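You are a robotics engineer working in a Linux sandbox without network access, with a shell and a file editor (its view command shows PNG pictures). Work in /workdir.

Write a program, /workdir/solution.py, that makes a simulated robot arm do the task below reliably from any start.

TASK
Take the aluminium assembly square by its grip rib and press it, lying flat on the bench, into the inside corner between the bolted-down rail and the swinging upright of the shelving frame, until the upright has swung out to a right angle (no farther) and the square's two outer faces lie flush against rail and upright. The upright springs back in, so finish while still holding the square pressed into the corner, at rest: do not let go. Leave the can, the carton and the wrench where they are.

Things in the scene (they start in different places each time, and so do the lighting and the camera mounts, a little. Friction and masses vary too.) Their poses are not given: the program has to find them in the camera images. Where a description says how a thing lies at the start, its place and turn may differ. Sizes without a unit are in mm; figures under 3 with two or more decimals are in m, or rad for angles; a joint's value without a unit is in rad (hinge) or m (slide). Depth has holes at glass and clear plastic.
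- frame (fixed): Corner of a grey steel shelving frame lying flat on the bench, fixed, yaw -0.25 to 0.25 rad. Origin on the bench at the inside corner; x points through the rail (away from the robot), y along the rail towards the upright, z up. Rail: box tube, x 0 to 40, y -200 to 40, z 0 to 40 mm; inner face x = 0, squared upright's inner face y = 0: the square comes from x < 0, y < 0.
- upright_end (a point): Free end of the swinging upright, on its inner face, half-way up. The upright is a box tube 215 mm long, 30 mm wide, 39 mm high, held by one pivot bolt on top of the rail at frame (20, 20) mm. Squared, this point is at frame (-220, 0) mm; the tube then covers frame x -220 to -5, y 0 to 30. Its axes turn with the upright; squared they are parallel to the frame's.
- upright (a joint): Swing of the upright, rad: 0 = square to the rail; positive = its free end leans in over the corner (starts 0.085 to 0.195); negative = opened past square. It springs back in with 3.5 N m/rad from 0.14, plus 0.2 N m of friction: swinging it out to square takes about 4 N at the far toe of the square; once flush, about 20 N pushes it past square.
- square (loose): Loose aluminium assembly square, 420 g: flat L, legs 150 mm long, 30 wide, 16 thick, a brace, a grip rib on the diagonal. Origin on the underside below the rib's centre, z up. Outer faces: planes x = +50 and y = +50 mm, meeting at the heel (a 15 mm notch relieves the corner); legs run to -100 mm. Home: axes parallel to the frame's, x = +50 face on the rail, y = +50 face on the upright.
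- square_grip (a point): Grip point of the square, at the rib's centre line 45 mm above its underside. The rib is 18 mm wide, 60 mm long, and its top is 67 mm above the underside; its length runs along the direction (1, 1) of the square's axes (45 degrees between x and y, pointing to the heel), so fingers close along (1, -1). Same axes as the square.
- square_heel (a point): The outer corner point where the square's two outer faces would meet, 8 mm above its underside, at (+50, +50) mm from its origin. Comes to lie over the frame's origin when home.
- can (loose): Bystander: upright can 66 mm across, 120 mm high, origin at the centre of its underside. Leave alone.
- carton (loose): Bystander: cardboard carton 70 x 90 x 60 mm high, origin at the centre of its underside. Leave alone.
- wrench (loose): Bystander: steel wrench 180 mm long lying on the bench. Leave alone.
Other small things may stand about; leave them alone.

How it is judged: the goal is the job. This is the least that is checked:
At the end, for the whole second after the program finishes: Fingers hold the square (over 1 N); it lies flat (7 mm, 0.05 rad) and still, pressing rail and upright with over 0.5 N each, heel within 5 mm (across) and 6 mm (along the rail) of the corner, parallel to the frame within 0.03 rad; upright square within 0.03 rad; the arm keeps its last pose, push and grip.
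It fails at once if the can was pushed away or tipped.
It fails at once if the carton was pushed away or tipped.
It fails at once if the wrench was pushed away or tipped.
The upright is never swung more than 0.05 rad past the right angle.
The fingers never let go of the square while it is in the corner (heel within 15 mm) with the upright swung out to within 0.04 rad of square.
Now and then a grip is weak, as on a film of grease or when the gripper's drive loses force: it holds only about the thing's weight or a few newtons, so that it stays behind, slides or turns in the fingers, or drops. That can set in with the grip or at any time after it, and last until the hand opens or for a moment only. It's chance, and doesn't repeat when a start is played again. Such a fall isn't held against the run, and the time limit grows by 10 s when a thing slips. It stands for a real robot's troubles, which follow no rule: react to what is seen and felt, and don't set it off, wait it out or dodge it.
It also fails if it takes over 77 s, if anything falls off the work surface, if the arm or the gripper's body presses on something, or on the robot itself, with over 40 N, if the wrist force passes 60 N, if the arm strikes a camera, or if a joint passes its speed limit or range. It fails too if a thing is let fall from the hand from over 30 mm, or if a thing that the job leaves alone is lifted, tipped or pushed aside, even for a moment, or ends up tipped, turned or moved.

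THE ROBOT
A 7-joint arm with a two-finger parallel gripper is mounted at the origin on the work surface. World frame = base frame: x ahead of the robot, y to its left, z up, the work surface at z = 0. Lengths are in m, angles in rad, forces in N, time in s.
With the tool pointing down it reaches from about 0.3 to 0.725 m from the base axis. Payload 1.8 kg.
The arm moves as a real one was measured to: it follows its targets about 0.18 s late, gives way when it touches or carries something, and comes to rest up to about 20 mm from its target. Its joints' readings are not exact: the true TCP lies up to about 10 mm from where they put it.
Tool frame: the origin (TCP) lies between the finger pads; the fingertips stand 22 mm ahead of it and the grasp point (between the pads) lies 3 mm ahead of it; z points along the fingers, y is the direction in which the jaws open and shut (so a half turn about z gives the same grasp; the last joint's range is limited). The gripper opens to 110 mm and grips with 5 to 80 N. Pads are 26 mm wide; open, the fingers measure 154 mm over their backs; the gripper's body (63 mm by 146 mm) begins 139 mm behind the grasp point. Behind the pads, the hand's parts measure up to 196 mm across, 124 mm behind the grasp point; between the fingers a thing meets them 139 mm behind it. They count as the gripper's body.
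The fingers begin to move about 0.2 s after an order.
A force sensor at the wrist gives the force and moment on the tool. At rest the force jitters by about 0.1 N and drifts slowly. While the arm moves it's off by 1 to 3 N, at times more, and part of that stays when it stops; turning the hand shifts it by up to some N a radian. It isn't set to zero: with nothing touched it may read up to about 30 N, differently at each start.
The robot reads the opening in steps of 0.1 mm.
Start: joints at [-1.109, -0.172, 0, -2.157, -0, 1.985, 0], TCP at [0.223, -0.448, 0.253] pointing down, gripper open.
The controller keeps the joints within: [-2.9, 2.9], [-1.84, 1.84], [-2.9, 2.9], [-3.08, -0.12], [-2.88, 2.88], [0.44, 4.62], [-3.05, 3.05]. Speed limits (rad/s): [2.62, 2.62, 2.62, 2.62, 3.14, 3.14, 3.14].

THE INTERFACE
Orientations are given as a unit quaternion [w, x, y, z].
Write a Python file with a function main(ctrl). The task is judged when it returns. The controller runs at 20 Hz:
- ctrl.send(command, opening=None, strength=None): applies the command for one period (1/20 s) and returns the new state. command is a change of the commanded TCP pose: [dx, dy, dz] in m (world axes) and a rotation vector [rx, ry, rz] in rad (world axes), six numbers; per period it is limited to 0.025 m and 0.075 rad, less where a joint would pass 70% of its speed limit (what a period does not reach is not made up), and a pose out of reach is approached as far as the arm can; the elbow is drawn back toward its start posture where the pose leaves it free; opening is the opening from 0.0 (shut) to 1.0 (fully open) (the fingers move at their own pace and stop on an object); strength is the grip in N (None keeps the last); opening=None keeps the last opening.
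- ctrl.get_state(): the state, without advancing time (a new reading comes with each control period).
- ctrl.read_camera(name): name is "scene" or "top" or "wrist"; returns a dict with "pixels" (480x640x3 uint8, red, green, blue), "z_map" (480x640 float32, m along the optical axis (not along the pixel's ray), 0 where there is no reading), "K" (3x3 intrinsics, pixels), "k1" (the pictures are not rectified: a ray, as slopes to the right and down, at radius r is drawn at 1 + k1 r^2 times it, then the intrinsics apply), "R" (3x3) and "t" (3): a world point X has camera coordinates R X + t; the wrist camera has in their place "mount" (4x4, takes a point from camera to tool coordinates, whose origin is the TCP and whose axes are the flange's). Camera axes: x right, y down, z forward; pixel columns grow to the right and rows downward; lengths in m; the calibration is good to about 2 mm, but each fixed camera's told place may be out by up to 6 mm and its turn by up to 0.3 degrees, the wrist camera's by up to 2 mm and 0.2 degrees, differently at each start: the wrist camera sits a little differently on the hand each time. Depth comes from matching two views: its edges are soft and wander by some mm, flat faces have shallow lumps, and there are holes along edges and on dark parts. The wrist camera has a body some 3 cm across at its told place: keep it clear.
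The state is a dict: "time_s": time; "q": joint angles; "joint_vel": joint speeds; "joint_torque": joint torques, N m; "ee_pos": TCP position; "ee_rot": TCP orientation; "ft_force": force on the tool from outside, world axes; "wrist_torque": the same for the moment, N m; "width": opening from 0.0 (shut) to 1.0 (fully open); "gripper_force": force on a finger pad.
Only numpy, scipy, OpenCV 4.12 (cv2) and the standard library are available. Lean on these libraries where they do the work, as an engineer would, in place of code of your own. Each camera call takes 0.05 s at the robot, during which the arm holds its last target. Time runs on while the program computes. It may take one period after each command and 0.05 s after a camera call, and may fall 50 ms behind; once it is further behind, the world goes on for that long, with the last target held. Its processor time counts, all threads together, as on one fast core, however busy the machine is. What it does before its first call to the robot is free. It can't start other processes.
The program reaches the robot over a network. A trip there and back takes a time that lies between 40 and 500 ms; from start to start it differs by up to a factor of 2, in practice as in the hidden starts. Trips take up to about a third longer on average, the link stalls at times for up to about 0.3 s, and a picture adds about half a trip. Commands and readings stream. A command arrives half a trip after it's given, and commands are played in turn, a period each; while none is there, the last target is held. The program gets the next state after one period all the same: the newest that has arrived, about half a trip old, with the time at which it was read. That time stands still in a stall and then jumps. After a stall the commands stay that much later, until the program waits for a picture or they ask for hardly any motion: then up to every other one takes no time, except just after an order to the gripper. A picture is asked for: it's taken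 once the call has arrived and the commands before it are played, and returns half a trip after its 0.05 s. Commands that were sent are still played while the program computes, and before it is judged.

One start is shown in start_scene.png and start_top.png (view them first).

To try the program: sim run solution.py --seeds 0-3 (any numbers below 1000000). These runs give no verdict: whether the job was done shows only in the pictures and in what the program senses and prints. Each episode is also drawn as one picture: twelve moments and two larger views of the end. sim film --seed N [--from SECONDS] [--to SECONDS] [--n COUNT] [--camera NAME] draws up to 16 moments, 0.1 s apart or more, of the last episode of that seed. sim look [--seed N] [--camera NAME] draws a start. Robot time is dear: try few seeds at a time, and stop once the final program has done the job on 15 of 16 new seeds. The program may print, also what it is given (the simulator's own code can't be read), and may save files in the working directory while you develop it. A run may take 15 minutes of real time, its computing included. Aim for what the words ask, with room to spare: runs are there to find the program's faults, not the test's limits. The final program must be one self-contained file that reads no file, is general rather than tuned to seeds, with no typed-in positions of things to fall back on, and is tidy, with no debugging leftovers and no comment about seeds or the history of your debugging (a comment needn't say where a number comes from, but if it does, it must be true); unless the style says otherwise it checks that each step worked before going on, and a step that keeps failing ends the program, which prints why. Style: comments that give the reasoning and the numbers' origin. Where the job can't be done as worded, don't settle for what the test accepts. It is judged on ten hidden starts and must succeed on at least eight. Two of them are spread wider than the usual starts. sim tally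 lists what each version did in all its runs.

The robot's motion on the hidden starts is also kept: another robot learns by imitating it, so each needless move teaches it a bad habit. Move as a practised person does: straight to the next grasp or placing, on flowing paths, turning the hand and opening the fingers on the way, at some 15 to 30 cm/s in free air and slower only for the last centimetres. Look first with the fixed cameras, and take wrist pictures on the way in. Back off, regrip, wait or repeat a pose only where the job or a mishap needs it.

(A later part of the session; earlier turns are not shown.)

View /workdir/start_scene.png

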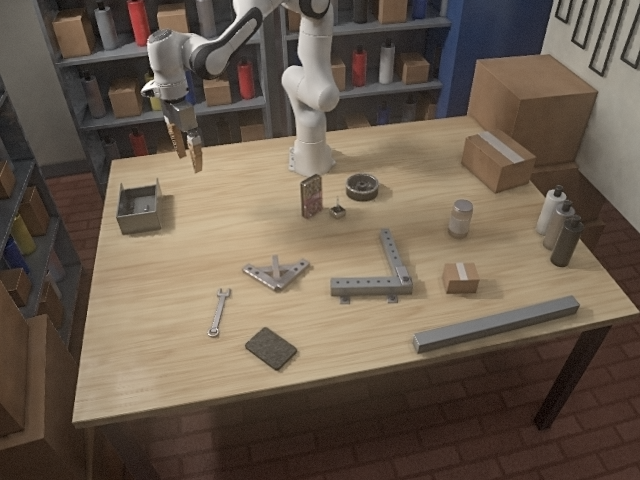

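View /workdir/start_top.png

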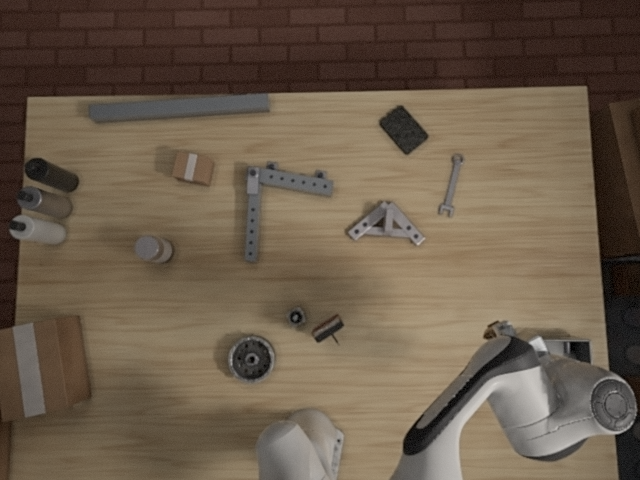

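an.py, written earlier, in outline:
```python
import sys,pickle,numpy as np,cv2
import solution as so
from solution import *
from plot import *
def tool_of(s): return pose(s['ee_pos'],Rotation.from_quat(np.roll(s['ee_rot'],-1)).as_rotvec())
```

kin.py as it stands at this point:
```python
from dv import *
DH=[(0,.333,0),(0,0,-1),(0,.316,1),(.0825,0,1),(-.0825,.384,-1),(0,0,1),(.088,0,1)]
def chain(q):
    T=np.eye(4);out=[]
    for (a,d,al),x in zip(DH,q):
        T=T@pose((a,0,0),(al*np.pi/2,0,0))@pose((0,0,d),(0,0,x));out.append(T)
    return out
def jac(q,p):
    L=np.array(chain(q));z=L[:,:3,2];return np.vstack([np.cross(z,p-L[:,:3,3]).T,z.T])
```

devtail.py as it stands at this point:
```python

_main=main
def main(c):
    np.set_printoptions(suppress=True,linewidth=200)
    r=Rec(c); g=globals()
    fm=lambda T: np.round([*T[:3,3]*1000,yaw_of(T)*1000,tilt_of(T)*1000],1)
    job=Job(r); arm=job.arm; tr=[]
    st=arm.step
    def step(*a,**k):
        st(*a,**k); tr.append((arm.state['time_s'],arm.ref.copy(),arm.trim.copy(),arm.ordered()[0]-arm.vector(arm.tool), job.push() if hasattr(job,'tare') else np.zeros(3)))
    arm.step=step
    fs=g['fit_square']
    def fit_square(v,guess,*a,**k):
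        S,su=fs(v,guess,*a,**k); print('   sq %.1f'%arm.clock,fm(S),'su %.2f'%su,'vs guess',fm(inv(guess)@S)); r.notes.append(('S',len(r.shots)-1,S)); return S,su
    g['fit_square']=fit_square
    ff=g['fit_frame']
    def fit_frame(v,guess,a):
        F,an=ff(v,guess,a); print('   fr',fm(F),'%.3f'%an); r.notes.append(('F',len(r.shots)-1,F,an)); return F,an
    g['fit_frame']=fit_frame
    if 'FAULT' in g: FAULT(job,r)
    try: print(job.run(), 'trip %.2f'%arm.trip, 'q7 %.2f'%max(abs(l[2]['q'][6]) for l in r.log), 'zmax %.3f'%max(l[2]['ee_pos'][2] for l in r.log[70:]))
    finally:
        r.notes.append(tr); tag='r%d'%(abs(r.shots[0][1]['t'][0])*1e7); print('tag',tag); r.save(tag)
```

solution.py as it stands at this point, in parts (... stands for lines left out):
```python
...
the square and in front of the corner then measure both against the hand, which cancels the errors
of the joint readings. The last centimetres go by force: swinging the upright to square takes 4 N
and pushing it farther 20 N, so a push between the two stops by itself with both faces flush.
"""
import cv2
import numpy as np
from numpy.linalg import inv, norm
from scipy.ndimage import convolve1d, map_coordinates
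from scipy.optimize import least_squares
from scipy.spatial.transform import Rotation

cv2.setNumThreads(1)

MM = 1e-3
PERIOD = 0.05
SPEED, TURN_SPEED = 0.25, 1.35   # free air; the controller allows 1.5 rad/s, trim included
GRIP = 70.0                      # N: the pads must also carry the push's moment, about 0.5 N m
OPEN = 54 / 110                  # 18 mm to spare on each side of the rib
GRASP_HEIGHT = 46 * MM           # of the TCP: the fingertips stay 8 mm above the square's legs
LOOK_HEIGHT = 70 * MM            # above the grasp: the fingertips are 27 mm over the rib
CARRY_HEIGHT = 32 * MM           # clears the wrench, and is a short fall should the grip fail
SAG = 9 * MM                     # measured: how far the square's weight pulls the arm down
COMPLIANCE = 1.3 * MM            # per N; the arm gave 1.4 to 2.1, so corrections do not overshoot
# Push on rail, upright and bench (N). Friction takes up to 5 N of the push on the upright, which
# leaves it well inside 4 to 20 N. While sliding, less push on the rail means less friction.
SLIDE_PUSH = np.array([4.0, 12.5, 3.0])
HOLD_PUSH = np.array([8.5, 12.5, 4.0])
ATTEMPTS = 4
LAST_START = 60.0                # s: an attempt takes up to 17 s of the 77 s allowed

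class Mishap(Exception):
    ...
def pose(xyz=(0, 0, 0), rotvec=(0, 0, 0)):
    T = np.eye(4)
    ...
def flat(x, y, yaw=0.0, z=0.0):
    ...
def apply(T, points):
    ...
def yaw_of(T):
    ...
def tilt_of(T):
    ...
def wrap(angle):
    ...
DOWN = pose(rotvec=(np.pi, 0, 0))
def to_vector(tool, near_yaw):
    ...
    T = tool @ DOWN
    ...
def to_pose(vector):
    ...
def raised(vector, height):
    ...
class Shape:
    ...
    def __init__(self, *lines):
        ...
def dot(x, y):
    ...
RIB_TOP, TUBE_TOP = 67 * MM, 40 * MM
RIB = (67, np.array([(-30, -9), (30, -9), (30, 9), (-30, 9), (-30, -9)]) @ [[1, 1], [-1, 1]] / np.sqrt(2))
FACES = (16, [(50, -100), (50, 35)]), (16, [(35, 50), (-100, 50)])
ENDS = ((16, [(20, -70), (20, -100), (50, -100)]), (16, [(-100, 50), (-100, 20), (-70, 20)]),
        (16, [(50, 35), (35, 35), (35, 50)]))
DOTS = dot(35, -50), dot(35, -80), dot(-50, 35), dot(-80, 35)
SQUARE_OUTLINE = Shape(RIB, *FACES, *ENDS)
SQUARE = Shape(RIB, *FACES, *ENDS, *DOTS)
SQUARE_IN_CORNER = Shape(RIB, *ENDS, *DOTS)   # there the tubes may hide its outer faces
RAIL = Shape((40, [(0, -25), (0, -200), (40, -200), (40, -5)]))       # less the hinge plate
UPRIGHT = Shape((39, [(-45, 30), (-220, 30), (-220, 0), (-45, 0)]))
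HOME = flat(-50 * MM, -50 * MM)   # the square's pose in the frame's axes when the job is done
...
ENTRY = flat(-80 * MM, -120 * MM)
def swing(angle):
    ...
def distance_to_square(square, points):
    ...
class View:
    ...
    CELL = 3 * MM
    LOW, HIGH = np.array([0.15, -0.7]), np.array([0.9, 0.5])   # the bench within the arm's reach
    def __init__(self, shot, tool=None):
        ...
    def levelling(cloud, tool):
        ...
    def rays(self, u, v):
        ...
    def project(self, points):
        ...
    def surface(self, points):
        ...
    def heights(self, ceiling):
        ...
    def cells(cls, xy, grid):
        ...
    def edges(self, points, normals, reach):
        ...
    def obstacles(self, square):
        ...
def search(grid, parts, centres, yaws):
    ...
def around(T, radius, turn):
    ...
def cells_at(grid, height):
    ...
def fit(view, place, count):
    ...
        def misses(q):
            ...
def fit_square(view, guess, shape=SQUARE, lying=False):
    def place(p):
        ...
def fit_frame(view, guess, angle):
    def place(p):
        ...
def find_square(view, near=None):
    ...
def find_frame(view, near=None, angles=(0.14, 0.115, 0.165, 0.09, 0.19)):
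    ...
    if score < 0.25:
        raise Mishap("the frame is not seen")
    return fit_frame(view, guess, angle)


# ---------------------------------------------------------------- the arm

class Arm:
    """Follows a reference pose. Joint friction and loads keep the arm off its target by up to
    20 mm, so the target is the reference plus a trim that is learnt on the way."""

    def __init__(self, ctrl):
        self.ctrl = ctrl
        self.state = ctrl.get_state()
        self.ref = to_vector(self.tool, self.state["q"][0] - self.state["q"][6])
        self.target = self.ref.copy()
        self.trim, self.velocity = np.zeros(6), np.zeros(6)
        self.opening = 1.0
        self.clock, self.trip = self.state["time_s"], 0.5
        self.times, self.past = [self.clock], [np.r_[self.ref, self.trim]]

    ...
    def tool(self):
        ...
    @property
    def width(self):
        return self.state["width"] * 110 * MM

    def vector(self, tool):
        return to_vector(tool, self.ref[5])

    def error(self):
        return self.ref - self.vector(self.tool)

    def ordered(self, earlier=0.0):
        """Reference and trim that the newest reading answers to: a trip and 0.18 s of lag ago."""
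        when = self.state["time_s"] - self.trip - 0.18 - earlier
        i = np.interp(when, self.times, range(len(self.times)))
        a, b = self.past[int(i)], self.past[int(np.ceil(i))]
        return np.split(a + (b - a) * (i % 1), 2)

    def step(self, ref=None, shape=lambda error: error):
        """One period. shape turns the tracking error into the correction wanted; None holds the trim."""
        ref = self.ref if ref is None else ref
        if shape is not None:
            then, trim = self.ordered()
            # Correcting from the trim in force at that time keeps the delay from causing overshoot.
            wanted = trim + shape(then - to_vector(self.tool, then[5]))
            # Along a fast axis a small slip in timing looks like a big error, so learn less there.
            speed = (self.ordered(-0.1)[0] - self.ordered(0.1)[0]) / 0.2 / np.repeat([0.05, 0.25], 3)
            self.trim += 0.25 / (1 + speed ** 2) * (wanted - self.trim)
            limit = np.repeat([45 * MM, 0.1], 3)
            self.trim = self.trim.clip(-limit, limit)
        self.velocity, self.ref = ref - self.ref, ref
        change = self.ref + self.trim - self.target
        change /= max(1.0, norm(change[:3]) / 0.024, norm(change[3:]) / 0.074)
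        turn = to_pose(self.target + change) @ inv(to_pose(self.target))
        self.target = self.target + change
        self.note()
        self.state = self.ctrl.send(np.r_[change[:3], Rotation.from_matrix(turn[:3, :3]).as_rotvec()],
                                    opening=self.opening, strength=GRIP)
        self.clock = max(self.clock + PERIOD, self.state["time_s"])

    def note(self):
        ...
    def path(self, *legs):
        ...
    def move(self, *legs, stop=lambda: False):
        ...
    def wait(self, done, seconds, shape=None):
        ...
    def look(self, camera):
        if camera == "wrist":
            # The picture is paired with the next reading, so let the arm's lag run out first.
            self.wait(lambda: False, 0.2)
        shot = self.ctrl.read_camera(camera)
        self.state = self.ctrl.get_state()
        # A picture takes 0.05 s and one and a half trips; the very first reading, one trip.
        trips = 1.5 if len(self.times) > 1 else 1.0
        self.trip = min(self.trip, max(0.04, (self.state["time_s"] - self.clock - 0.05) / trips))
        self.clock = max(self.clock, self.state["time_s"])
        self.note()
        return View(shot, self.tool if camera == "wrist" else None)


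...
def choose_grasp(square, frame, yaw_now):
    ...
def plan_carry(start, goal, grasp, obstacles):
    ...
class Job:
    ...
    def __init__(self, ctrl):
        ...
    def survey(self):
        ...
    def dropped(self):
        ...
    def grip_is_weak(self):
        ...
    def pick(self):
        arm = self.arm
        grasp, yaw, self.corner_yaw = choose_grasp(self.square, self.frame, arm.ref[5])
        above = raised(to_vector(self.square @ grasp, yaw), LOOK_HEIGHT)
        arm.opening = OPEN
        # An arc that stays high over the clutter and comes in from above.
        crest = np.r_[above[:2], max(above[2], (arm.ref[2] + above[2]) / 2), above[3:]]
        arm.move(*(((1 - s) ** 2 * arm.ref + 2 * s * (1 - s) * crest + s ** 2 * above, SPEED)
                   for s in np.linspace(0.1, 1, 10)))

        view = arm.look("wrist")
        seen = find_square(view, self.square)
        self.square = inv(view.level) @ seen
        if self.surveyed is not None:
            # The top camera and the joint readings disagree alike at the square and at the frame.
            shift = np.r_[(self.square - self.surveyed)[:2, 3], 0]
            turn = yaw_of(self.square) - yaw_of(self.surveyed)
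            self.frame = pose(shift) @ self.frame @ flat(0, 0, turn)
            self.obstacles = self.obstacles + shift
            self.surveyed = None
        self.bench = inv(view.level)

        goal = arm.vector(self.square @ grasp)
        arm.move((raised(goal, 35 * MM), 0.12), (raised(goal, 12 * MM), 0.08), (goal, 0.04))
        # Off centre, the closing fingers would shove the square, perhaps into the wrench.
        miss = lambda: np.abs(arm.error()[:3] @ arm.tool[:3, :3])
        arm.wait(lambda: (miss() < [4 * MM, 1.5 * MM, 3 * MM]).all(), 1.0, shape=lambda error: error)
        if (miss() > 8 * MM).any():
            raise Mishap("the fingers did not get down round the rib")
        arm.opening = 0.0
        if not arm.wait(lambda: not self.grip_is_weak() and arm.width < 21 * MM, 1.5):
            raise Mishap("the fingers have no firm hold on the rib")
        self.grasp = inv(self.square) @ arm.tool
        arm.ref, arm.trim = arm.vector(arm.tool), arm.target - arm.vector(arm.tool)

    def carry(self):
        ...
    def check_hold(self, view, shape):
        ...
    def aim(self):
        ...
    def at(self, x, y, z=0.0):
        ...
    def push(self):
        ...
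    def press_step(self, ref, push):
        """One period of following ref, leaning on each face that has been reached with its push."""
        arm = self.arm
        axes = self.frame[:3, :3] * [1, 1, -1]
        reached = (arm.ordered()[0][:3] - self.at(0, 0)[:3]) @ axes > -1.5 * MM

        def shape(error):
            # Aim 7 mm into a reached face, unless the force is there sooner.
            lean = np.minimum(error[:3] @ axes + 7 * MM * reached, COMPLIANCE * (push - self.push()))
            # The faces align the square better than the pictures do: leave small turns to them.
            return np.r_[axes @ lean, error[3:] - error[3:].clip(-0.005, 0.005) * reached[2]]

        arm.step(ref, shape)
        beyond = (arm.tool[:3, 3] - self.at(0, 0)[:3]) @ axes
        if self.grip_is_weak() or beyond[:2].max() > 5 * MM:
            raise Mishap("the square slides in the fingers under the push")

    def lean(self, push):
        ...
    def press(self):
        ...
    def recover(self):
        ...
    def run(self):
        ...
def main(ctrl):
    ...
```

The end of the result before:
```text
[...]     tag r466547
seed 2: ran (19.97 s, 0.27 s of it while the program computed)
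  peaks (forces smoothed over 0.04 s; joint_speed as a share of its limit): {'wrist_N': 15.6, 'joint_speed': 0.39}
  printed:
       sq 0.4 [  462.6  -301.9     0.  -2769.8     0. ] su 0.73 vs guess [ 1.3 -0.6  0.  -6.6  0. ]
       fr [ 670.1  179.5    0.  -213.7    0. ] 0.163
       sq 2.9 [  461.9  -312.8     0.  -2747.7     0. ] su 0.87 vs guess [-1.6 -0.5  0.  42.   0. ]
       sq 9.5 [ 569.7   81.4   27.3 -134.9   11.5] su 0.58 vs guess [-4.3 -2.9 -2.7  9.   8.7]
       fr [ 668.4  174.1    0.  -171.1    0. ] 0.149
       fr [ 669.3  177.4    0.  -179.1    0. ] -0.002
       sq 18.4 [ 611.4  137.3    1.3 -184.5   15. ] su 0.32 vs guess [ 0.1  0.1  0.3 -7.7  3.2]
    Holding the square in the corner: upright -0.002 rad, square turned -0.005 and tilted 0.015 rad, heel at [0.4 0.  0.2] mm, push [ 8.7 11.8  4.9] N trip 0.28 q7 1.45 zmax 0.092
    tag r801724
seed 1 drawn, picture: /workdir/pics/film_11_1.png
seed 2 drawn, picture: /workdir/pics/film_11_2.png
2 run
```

```bash
cd /workdir; python3 an.py r466547
```

View /workdir/v.png

View /workdir/v2.png

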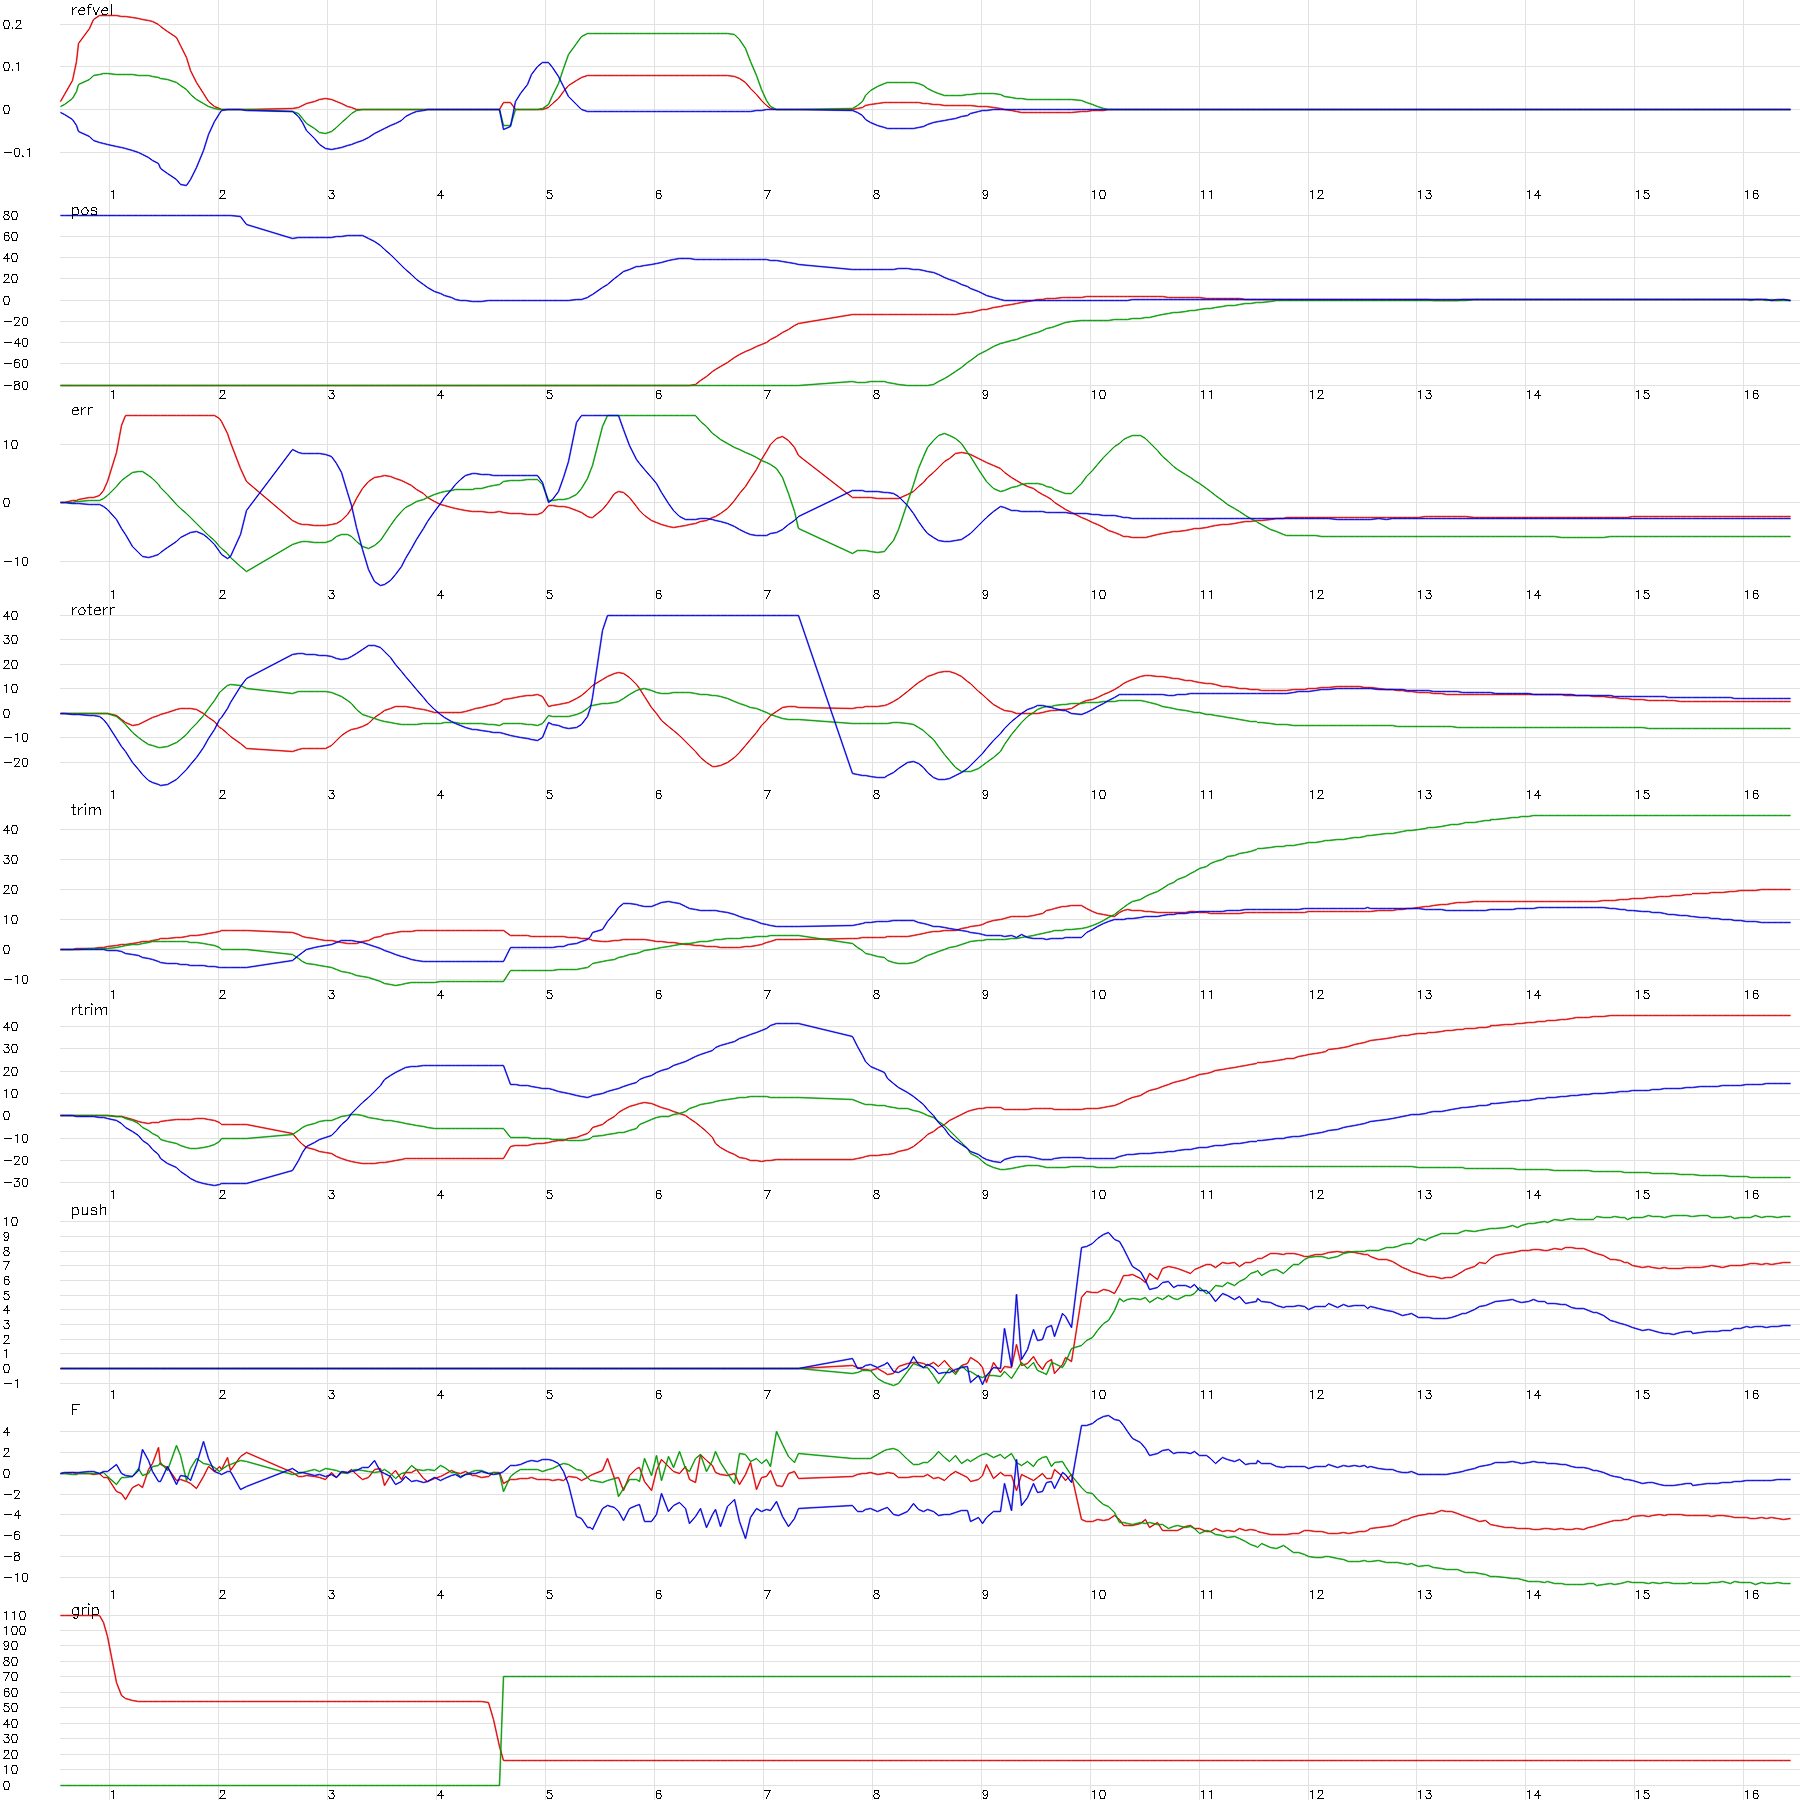

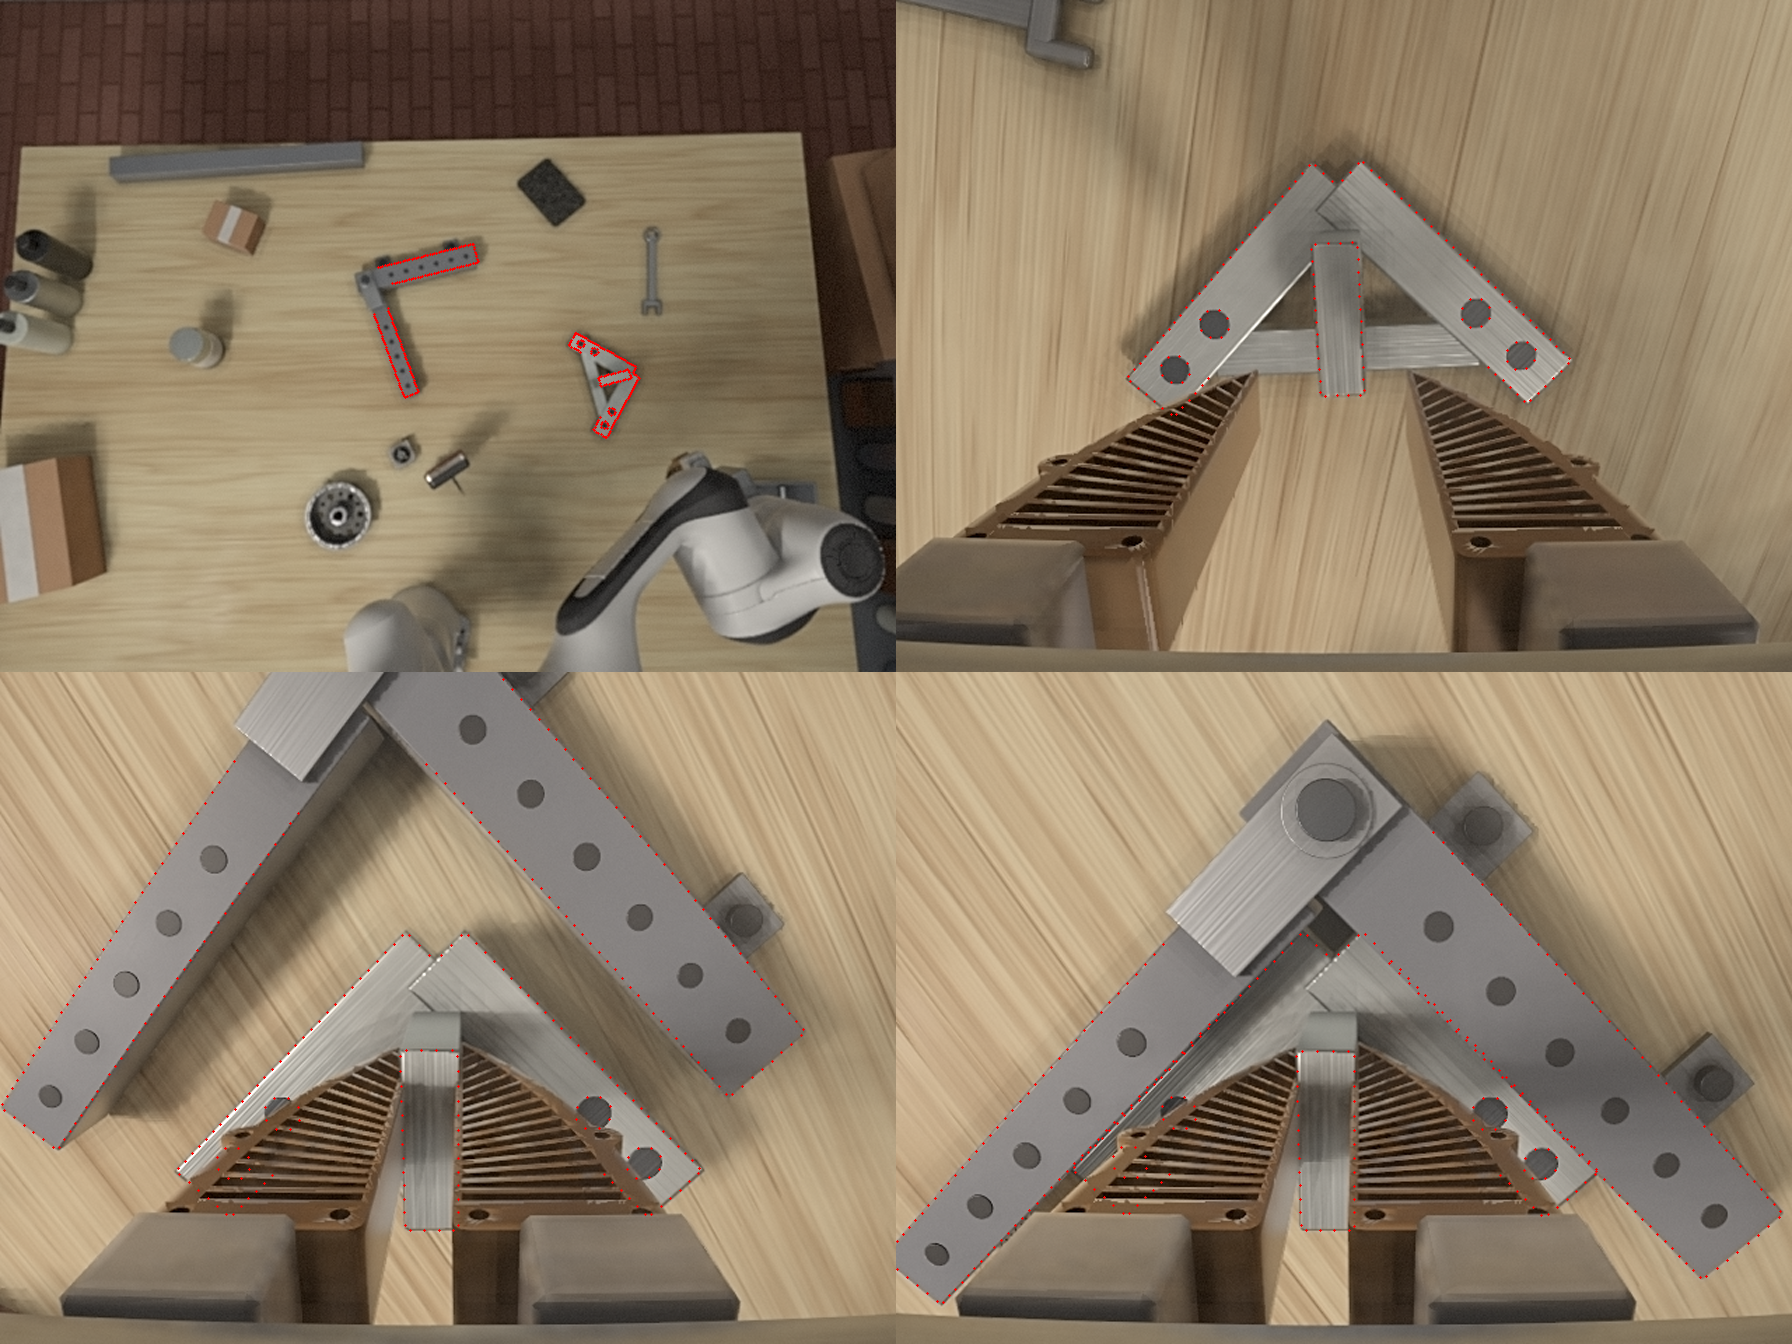

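```bash
cd /workdir; cat > a4.py <<'E'
import sys,pickle
from an import *
import kin
from scipy.interpolate import CubicHermiteSpline as H
np.set_printoptions(suppress=True,linewidth=200,precision=1)
for tag in sys.argv[1:]:
  log,shots,notes=pickle.load(open('data/%s.pkl'%tag,'rb'));tr=notes[-1]
  t=np.array([x[0] for x in tr]);ref=np.array([x[1] for x in tr]);err=np.array([x[3] for x in tr]);v=np.gradient(ref,axis=0)*20
  vd=np.roll(v,9,0);m=abs(vd[:,5])>1;print('yaw lag',np.median(err[m,5]/vd[m,5]).round(3));m=norm(vd[:,:3],axis=1)>.15;print('pos lag',np.median((err[m,:3]*vd[m,:3]).sum(1)/(vd[m,:3]**2).sum(1)).round(3))
  for n,r,b,a,k in shots[1:]:
    h=H([b['time_s'],a['time_s']],[b['q'],a['q']],[b['joint_vel'],a['joint_vel']])
    print(b['time_s'],a['time_s'],'vel after',kin.jac(a['q'],a['ee_pos'])@a['joint_vel']*1e3)
    for dt in (0.05,.1,.15,.2,.25,.3): print('  ',dt,((kin.chain(h(a['time_s']-dt))[-1]@pose((0,0,.3263)))[:3,3]-a['ee_pos'])*1e3)
E
python3 a4.py r466547 r801724
```

```text
yaw lag 0.095
pos lag 0.062
2.25 2.6333 vel after [ 10.  -16.4  13.6 -25.9 -22.1 -10.1]
   0.05 [-0.4  0.9 -0.7]
   0.1 [-0.7  2.  -1.2]
   0.15 [-0.9  3.  -1.2]
   0.2 [-1.4  3.9 -0.4]
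   0.25 [-2.2  4.4  1.4]
   0.3 [-3.4  4.6  4.5]
7.325 7.7 vel after [ -0.2 -26.9  -2.  -24.7   5.6  26.7]
   0.05 [-0.1  1.3  0.2]
   0.1 [-0.4  2.2  0.5]
   0.15 [-0.9  2.6  1. ]
   0.2 [-1.8  2.3  1.6]
   0.25 [-3.   0.9  2.4]
   0.3 [-4.6 -1.7  3.2]
16.425 16.85 vel after [-0.  -0.1 -0.1  0.3  0.2 -0.7]
   0.05 [0. 0. 0.]
   0.1 [0. 0. 0.]
   0.15 [0. 0. 0.]
   0.2 [0. 0. 0.]
   0.25 [0. 0. 0.]
   0.3 [0. 0. 0.]
yaw lag 0.169
pos lag 0.121
2.375 2.9167 vel after [  9.3 -12.4  10.8 -17.6 -20.1  -8.5]
   0.05 [-0.3  0.7 -0.3]
   0.1 [-0.4  1.6 -0.2]
   0.15 [-0.5  2.4  0.5]
   0.2 [-0.7  3.   1.8]
   0.25 [-1.1  3.3  3.9]
   0.3 [-2.   3.1  6.7]
8.8667 9.4917 vel after [  4.1 -18.4   1.2 -15.    0.1  13.1]
   0.05 [-0.3  0.8  0.1]
   0.1 [-0.9  1.1  0.5]
   0.15 [-1.6  1.   1.2]
   0.2 [-2.6  0.2  2. ]
   0.25 [-3.7 -1.3  3. ]
   0.3 [-5.  -3.5  4.1]
17.9333 18.4167 vel after [-0.7  0.4 -0.7  0.8 -2.3  0.5]
   0.05 [ 0. -0.  0.]
   0.1 [ 0.1 -0.   0.1]
   0.15 [ 0.1 -0.1  0.1]
   0.2 [ 0.1 -0.1  0.1]
   0.25 [ 0.1 -0.1  0.1]
   0.3 [ 0.1 -0.1  0.1]
```

```bash
cd /workdir; cat > ed.py <<'E'
def rep(pairs,fn='solution.py'):
    s=open(fn).read()
    for a,b in pairs:
        assert s.count(a)==1,(s.count(a),a)
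        s=s.replace(a,b)
    open(fn,'w').write(s)
E
python3 - <<'E'
from ed import rep
rep([
("from scipy.ndimage","from scipy.interpolate import CubicHermiteSpline\nfrom scipy.ndimage"),
("COMPLIANCE = 1.3 * MM            # per N; the arm gave 1.4 to 2.1, so corrections do not overshoot\n",
 "# How far the arm gives per N towards rail, upright and bench: a little under what was measured,\n# so that corrections of the force do not overshoot.\nCOMPLIANCE = np.array([1.4, 2.8, 1.3]) * MM\n"),
("""class Arm:
""",'''def last_link(q):
    """Pose of the last link, from the Franka arm's link table (it reproduces the reported TCP)."""
    table = ((0, 0.333, 0), (0, 0, -1), (0, 0.316, 1), (0.0825, 0, 1), (-0.0825, 0.384, -1), (0, 0, 1), (0.088, 0, 1))
    T = np.eye(4)
    for (a, d, twist), angle in zip(table, q):
        T = T @ pose((a, 0, 0), (twist * np.pi / 2, 0, 0)) @ flat(0, 0, angle, d)
    return T


class Arm:
'''),
("""self.clock, self.trip = self.state["time_s"], 0.5""","""self.clock, self.trip, self.delay = self.state["time_s"], 0.5, 0.0"""),
('''answers to: a trip and 0.18 s of lag ago."""
        when = self.state["time_s"] - self.trip - 0.18 - earlier''','''answers to."""
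        when = self.state["time_s"] - self.delay - earlier'''),
('''            # Correcting from the trim in force at that time keeps the delay from causing overshoot.
            wanted = trim + shape(then - to_vector(self.tool, then[5]))
            # Along a fast axis a small slip in timing looks like a big error, so learn less there.
            speed = (self.ordered(-0.1)[0] - self.ordered(0.1)[0]) / 0.2 / np.repeat([0.05, 0.25], 3)
            self.trim += 0.25 / (1 + speed ** 2) * (wanted - self.trim)
            limit = np.repeat([45 * MM, 0.1], 3)
''','''            error = then - to_vector(self.tool, then[5])
            # At speed, an error along the way is one of timing (the link stalls now and then):
            # it corrects the delay, and the trim learns little on the fast axes.
            slow = np.repeat([0.05, 0.25], 3)
            speed = (self.ordered(-0.1)[0] - self.ordered(0.1)[0]) / 0.2 / slow
            if norm(speed) > 3:
                self.delay = np.clip(self.delay + 0.25 * (error / slow) @ speed / (speed @ speed), 0.2, 1.2)
            # Correcting from the trim in force at that time keeps the delay from causing overshoot.
            self.trim += 0.25 / (1 + speed ** 2) * (trim + shape(error) - self.trim)
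            limit = np.repeat([70 * MM, 0.1], 3)
'''),
('''            # The picture is paired with the next reading, so let the arm's lag run out first.
            self.wait(lambda: False, 0.2)
        shot = self.ctrl.read_camera(camera)
        self.state = self.ctrl.get_state()
''','''            self.wait(lambda: False, 0.2)   # lets the arm's lag run out
        before = self.state
        shot = self.ctrl.read_camera(camera)
        self.state = after = self.ctrl.get_state()
'''),
('''        self.clock = max(self.clock, self.state["time_s"])
        self.note()
        return View(shot, self.tool if camera == "wrist" else None)
''','''        self.delay = 1.15 * self.trip + 0.25   # from order to reading, as measured on fast moves
        self.clock = max(self.clock, after["time_s"])
        self.note()
        if camera != "wrist":
            return View(shot)
        # The arm still creeps, so interpolate its joints to when the picture was taken.
        start = min(before["time_s"], after["time_s"] - PERIOD)
        joints = CubicHermiteSpline([start, after["time_s"]], [before["q"], after["q"]],
                                    [before["joint_vel"], after["joint_vel"]])
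        q = joints(max(start, after["time_s"] - self.trip / 2 - 0.05))
        return View(shot, last_link(q) @ inv(last_link(after["q"])) @ self.tool)
'''),
('''(self.state["time_s"] - self.clock - 0.05) / trips''','''(after["time_s"] - self.clock - 0.05) / trips'''),
('''        miss = lambda: np.abs(arm.error()[:3] @ arm.tool[:3, :3])
        arm.wait(lambda: (miss() < [4 * MM, 1.5 * MM, 3 * MM]).all(), 1.0, shape=lambda error: error)
        if (miss() > 8 * MM).any():
''','''        arm.wait(lambda: arm.within([4 * MM, 1.5 * MM, 3 * MM]), 1.5, shape=lambda error: error)
        if not arm.within([10 * MM, 6 * MM, 6 * MM]):
'''),
('''    def error(self):
        return self.ref - self.vector(self.tool)
''','''    def within(self, tolerance):
        """Whether the reference is all but reached and the TCP keeps to it, along the tool's axes."""
        then = self.ordered()[0][:3]
        miss = np.abs((then - self.tool[:3, 3]) @ self.tool[:3, :3])
        return norm(then - self.ref[:3]) < 6 * MM and (miss < tolerance).all()
'''),
("# Aim 7 mm into a reached face","# Aim 10 mm into a reached face"),("+ 7 * MM * reached","+ 10 * MM * reached"),
("beyond[:2].max() > 5 * MM","beyond[:2].max() > 6 * MM"),
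])
E
sed -i "s/'trip %.2f'%arm.trip/'trip %.2f'%arm.trip/" devtail.py
cat solution.py rec.py devtail.py > dev.py; sim run dev.py --seeds 3-7
```

```text
seed 3: ran (17.92 s, 0.45 s of it while the program computed)
  peaks (forces smoothed over 0.04 s; joint_speed as a share of its limit): {'wrist_N': 14.24, 'joint_speed': 0.36}
  printed:
       sq 0.4 [  424.4  -260.3     0.  -2474.1     0. ] su 0.76 vs guess [ 1.5 -0.7  0.  29.1  0. ]
       fr [655.5  52.8   0.   43.7   0. ] 0.089
       sq 3.2 [  428.4  -261.5     0.  -2451.8     0. ] su 0.81 vs guess [-2.1  0.6  0.  22.4  0. ]
       sq 9.0 [584.1 -72.9  29.4  39.3  15.8] su 0.63 vs guess [-2.6  0.5 -3.3  2.7 16.4]
       fr [657.3  52.9   0.   68.4   0. ] 0.093
       fr [660.9  56.1   0.   68.9   0. ] -0.011
       sq 16.4 [614.4   2.8   1.1  53.9  20.6] su 0.40 vs guess [ 0.1  0.   0.3 -2.7  3.5]
    Holding the square in the corner: upright -0.011 rad, square turned -0.015 and tilted 0.021 rad, heel at [ 0.7 -0.7 -0.4] mm, push [ 6.8 12.4  3. ] N trip 0.33 q7 1.16 zmax 0.094
    tag r593988
seed 4: ran (17.01 s, 0.45 s of it while the program computed)
  peaks (forces smoothed over 0.04 s; joint_speed as a share of its limit): {'wrist_N': 14.18, 'joint_speed': 0.22}
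  printed:
       sq 0.3 [ 448.3 -161.3    0.  -149.9    0. ] su 0.71 vs guess [-2.2  2.3  0.  33.2  0. ]
       fr [ 664.4   53.1    0.  -201.5    0. ] 0.146
       sq 3.3 [ 457.1 -166.3    0.  -118.     0. ] su 0.71 vs guess [ 0.7  1.2  0.  32.   0. ]
       sq 8.0 [ 575.3  -53.9   57.9 -156.9    5.9] su 0.56 vs guess [-0.3 -1.1 -1.9 12.1  8.5]
       fr [ 669.9   50.6    0.  -178.7    0. ] 0.141
       fr [ 675.5   53.     0.  -183.2    0. ] 0.003
       sq 15.5 [ 616.6   11.     1.4 -187.5   21.5] su 0.36 vs guess [ 0.2 -0.1  0.2 -0.7  2.8]
    Holding the square in the corner: upright +0.003 rad, square turned -0.004 and tilted 0.021 rad, heel at [-0.1 -2.2 -0.1] mm, push [ 7.1 12.5  3.8] N trip 0.22 q7 1.00 zmax 0.100
    tag r598116
seed 5: ran (16.01 s, 0.4 s of it while the program computed)
  peaks (forces smoothed over 0.04 s; joint_speed as a share of its limit): {'wrist_N': 14.08, 'joint_speed': 0.36}
  printed:
       sq 0.4 [  450.7  -315.8     0.  -2618.5     0. ] su 0.78 vs guess [  2.1   0.9   0.  -15.4   0. ]
       fr [ 624.5  228.9    0.  -130.2    0. ] 0.106
       sq 3.0 [  454.8  -324.1     0.  -2590.      0. ] su 0.71 vs guess [ 0.8 -2.4  0.   8.5  0. ]
       sq 8.5 [ 525.7  110.3   34.9 -132.7   14.8] su 0.59 vs guess [-1.8 -0.5 -2.5  2.5  7.6]
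       fr [626.7 229.4   0.  -82.1   0. ] 0.089
       fr [630.4 230.3   0.  -84.9   0. ] -0.006
       sq 14.5 [576.2 185.3   1.2 -93.6  21.1] su 0.33 vs guess [ 0.2  0.   0.1 -3.7  2.6]
    Holding the square in the corner: upright -0.006 rad, square turned -0.009 and tilted 0.021 rad, heel at [ 0.3  0.1 -0.3] mm, push [ 7.9 12.2  5.5] N trip 0.26 q7 1.24 zmax 0.092
    tag r614114
seed 6: ran (28.8 s, 0.48 s of it while the program computed)
  peaks (forces smoothed over 0.04 s; joint_speed as a share of its limit): {'wrist_N': 15.46, 'joint_speed': 0.55}
  printed:
       sq 0.4 [ 438.3 -384.2    0.  2470.9    0. ] su 0.72 vs guess [ 2.7  2.5  0.  10.9  0. ]
       fr [630.1 107.2   0.  -68.2   0. ] 0.198
       sq 3.0 [ 442.5 -389.5    0.  2492.5    0. ] su 0.82 vs guess [-0.9  0.9  0.   1.5  0. ]
       sq 8.6 [534.5 -17.2  32.7   8.    2.6] su 0.54 vs guess [ -0.6   2.7 -10.1   3.2  12.8]
    Attempt 1, 8.6 s: the square has slipped in the fingers.
       sq 12.7 [550.6 -14.    0.  -47.5   0. ] su 0.87 vs guess [-1.4 -0.1  0.  -4.3  0. ]
       sq 14.0 [550.1 -13.5   0.  -44.9   0. ] su 0.76 vs guess [-0.8 -1.1  0.  22.5  0. ]
       sq 18.5 [555.9 -15.9  23.  -38.8  23.2] su 0.55 vs guess [ 0.5  0.8 -4.2  7.   4.5]
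       fr [634.  109.4   0.  -36.1   0. ] 0.194
       fr [637.7 110.    0.  -38.8   0. ] 0.003
       sq 25.5 [585.9  61.3   2.4 -37.4  35.3] su 0.62 vs guess [-0.  -0.5 -0.   0.7  3.5]
       fr [637.8 110.3   0.  -39.4   0. ] -0.008
       sq 27.3 [585.7  62.5   1.5 -50.2  16.8] su 0.58 vs guess [-0.2 -0.2  0.1  0.4  5.8]
    Holding the square in the corner: upright -0.008 rad, square turned -0.011 and tilted 0.017 rad, heel at [ 0.4 -0.4  0.4] mm, push [ 7.5 13.4  4. ] N trip 0.28 q7 2.55 zmax 0.168
    tag r826082
seed 7: ran (16.49 s, 0.37 s of it while the program computed)
  peaks (forces smoothed over 0.04 s; joint_speed as a share of its limit): {'wrist_N': 16.84, 'joint_speed': 0.48}
  printed:
       sq 0.3 [ 470.3 -304.5    0.  1417.8    0. ] su 0.76 vs guess [ 2.8  4.3  0.  17.8  0. ]
       fr [ 651.3  165.     0.  -142.6    0. ] 0.133
       sq 2.8 [ 474.  -310.     0.  1439.3    0. ] su 0.90 vs guess [-1.5  0.   0.  21.5  0. ]
       sq 7.7 [552.2  48.6  36.  -99.2   3.7] su 0.58 vs guess [ 1.7 -0.1 -1.9  2.9  5.2]
       fr [ 657.8  165.7    0.  -113.6    0. ] 0.120
       fr [ 660.6  166.2    0.  -111.3    0. ] 0.003
       sq 13.4 [ 604.8  121.     1.7 -115.    39.1] su 0.65 vs guess [-0.4 -0.3 -0.  -0.6 10.3]
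       fr [ 660.7  166.2    0.  -111.5    0. ] -0.007
       sq 15.0 [ 604.7  122.1    1.4 -123.3   24.2] su 0.67 vs guess [-0.  -0.   0.2 -0.5  3.9]
    Holding the square in the corner: upright -0.007 rad, square turned -0.012 and tilted 0.024 rad, heel at [-0.2 -0.7 -0.3] mm, push [ 9.6 14.1  7. ] N trip 0.21 q7 2.72 zmax 0.091
    tag r645243
seed 3 drawn, picture: /workdir/pics/film_16_3.png
seed 4 drawn, picture: /workdir/pics/film_16_4.png
seed 5 drawn, picture: /workdir/pics/film_16_5.png
seed 6 drawn, picture: /workdir/pics/film_16_6.png
seed 7 drawn, picture: /workdir/pics/film_16_7.png
5 run
```

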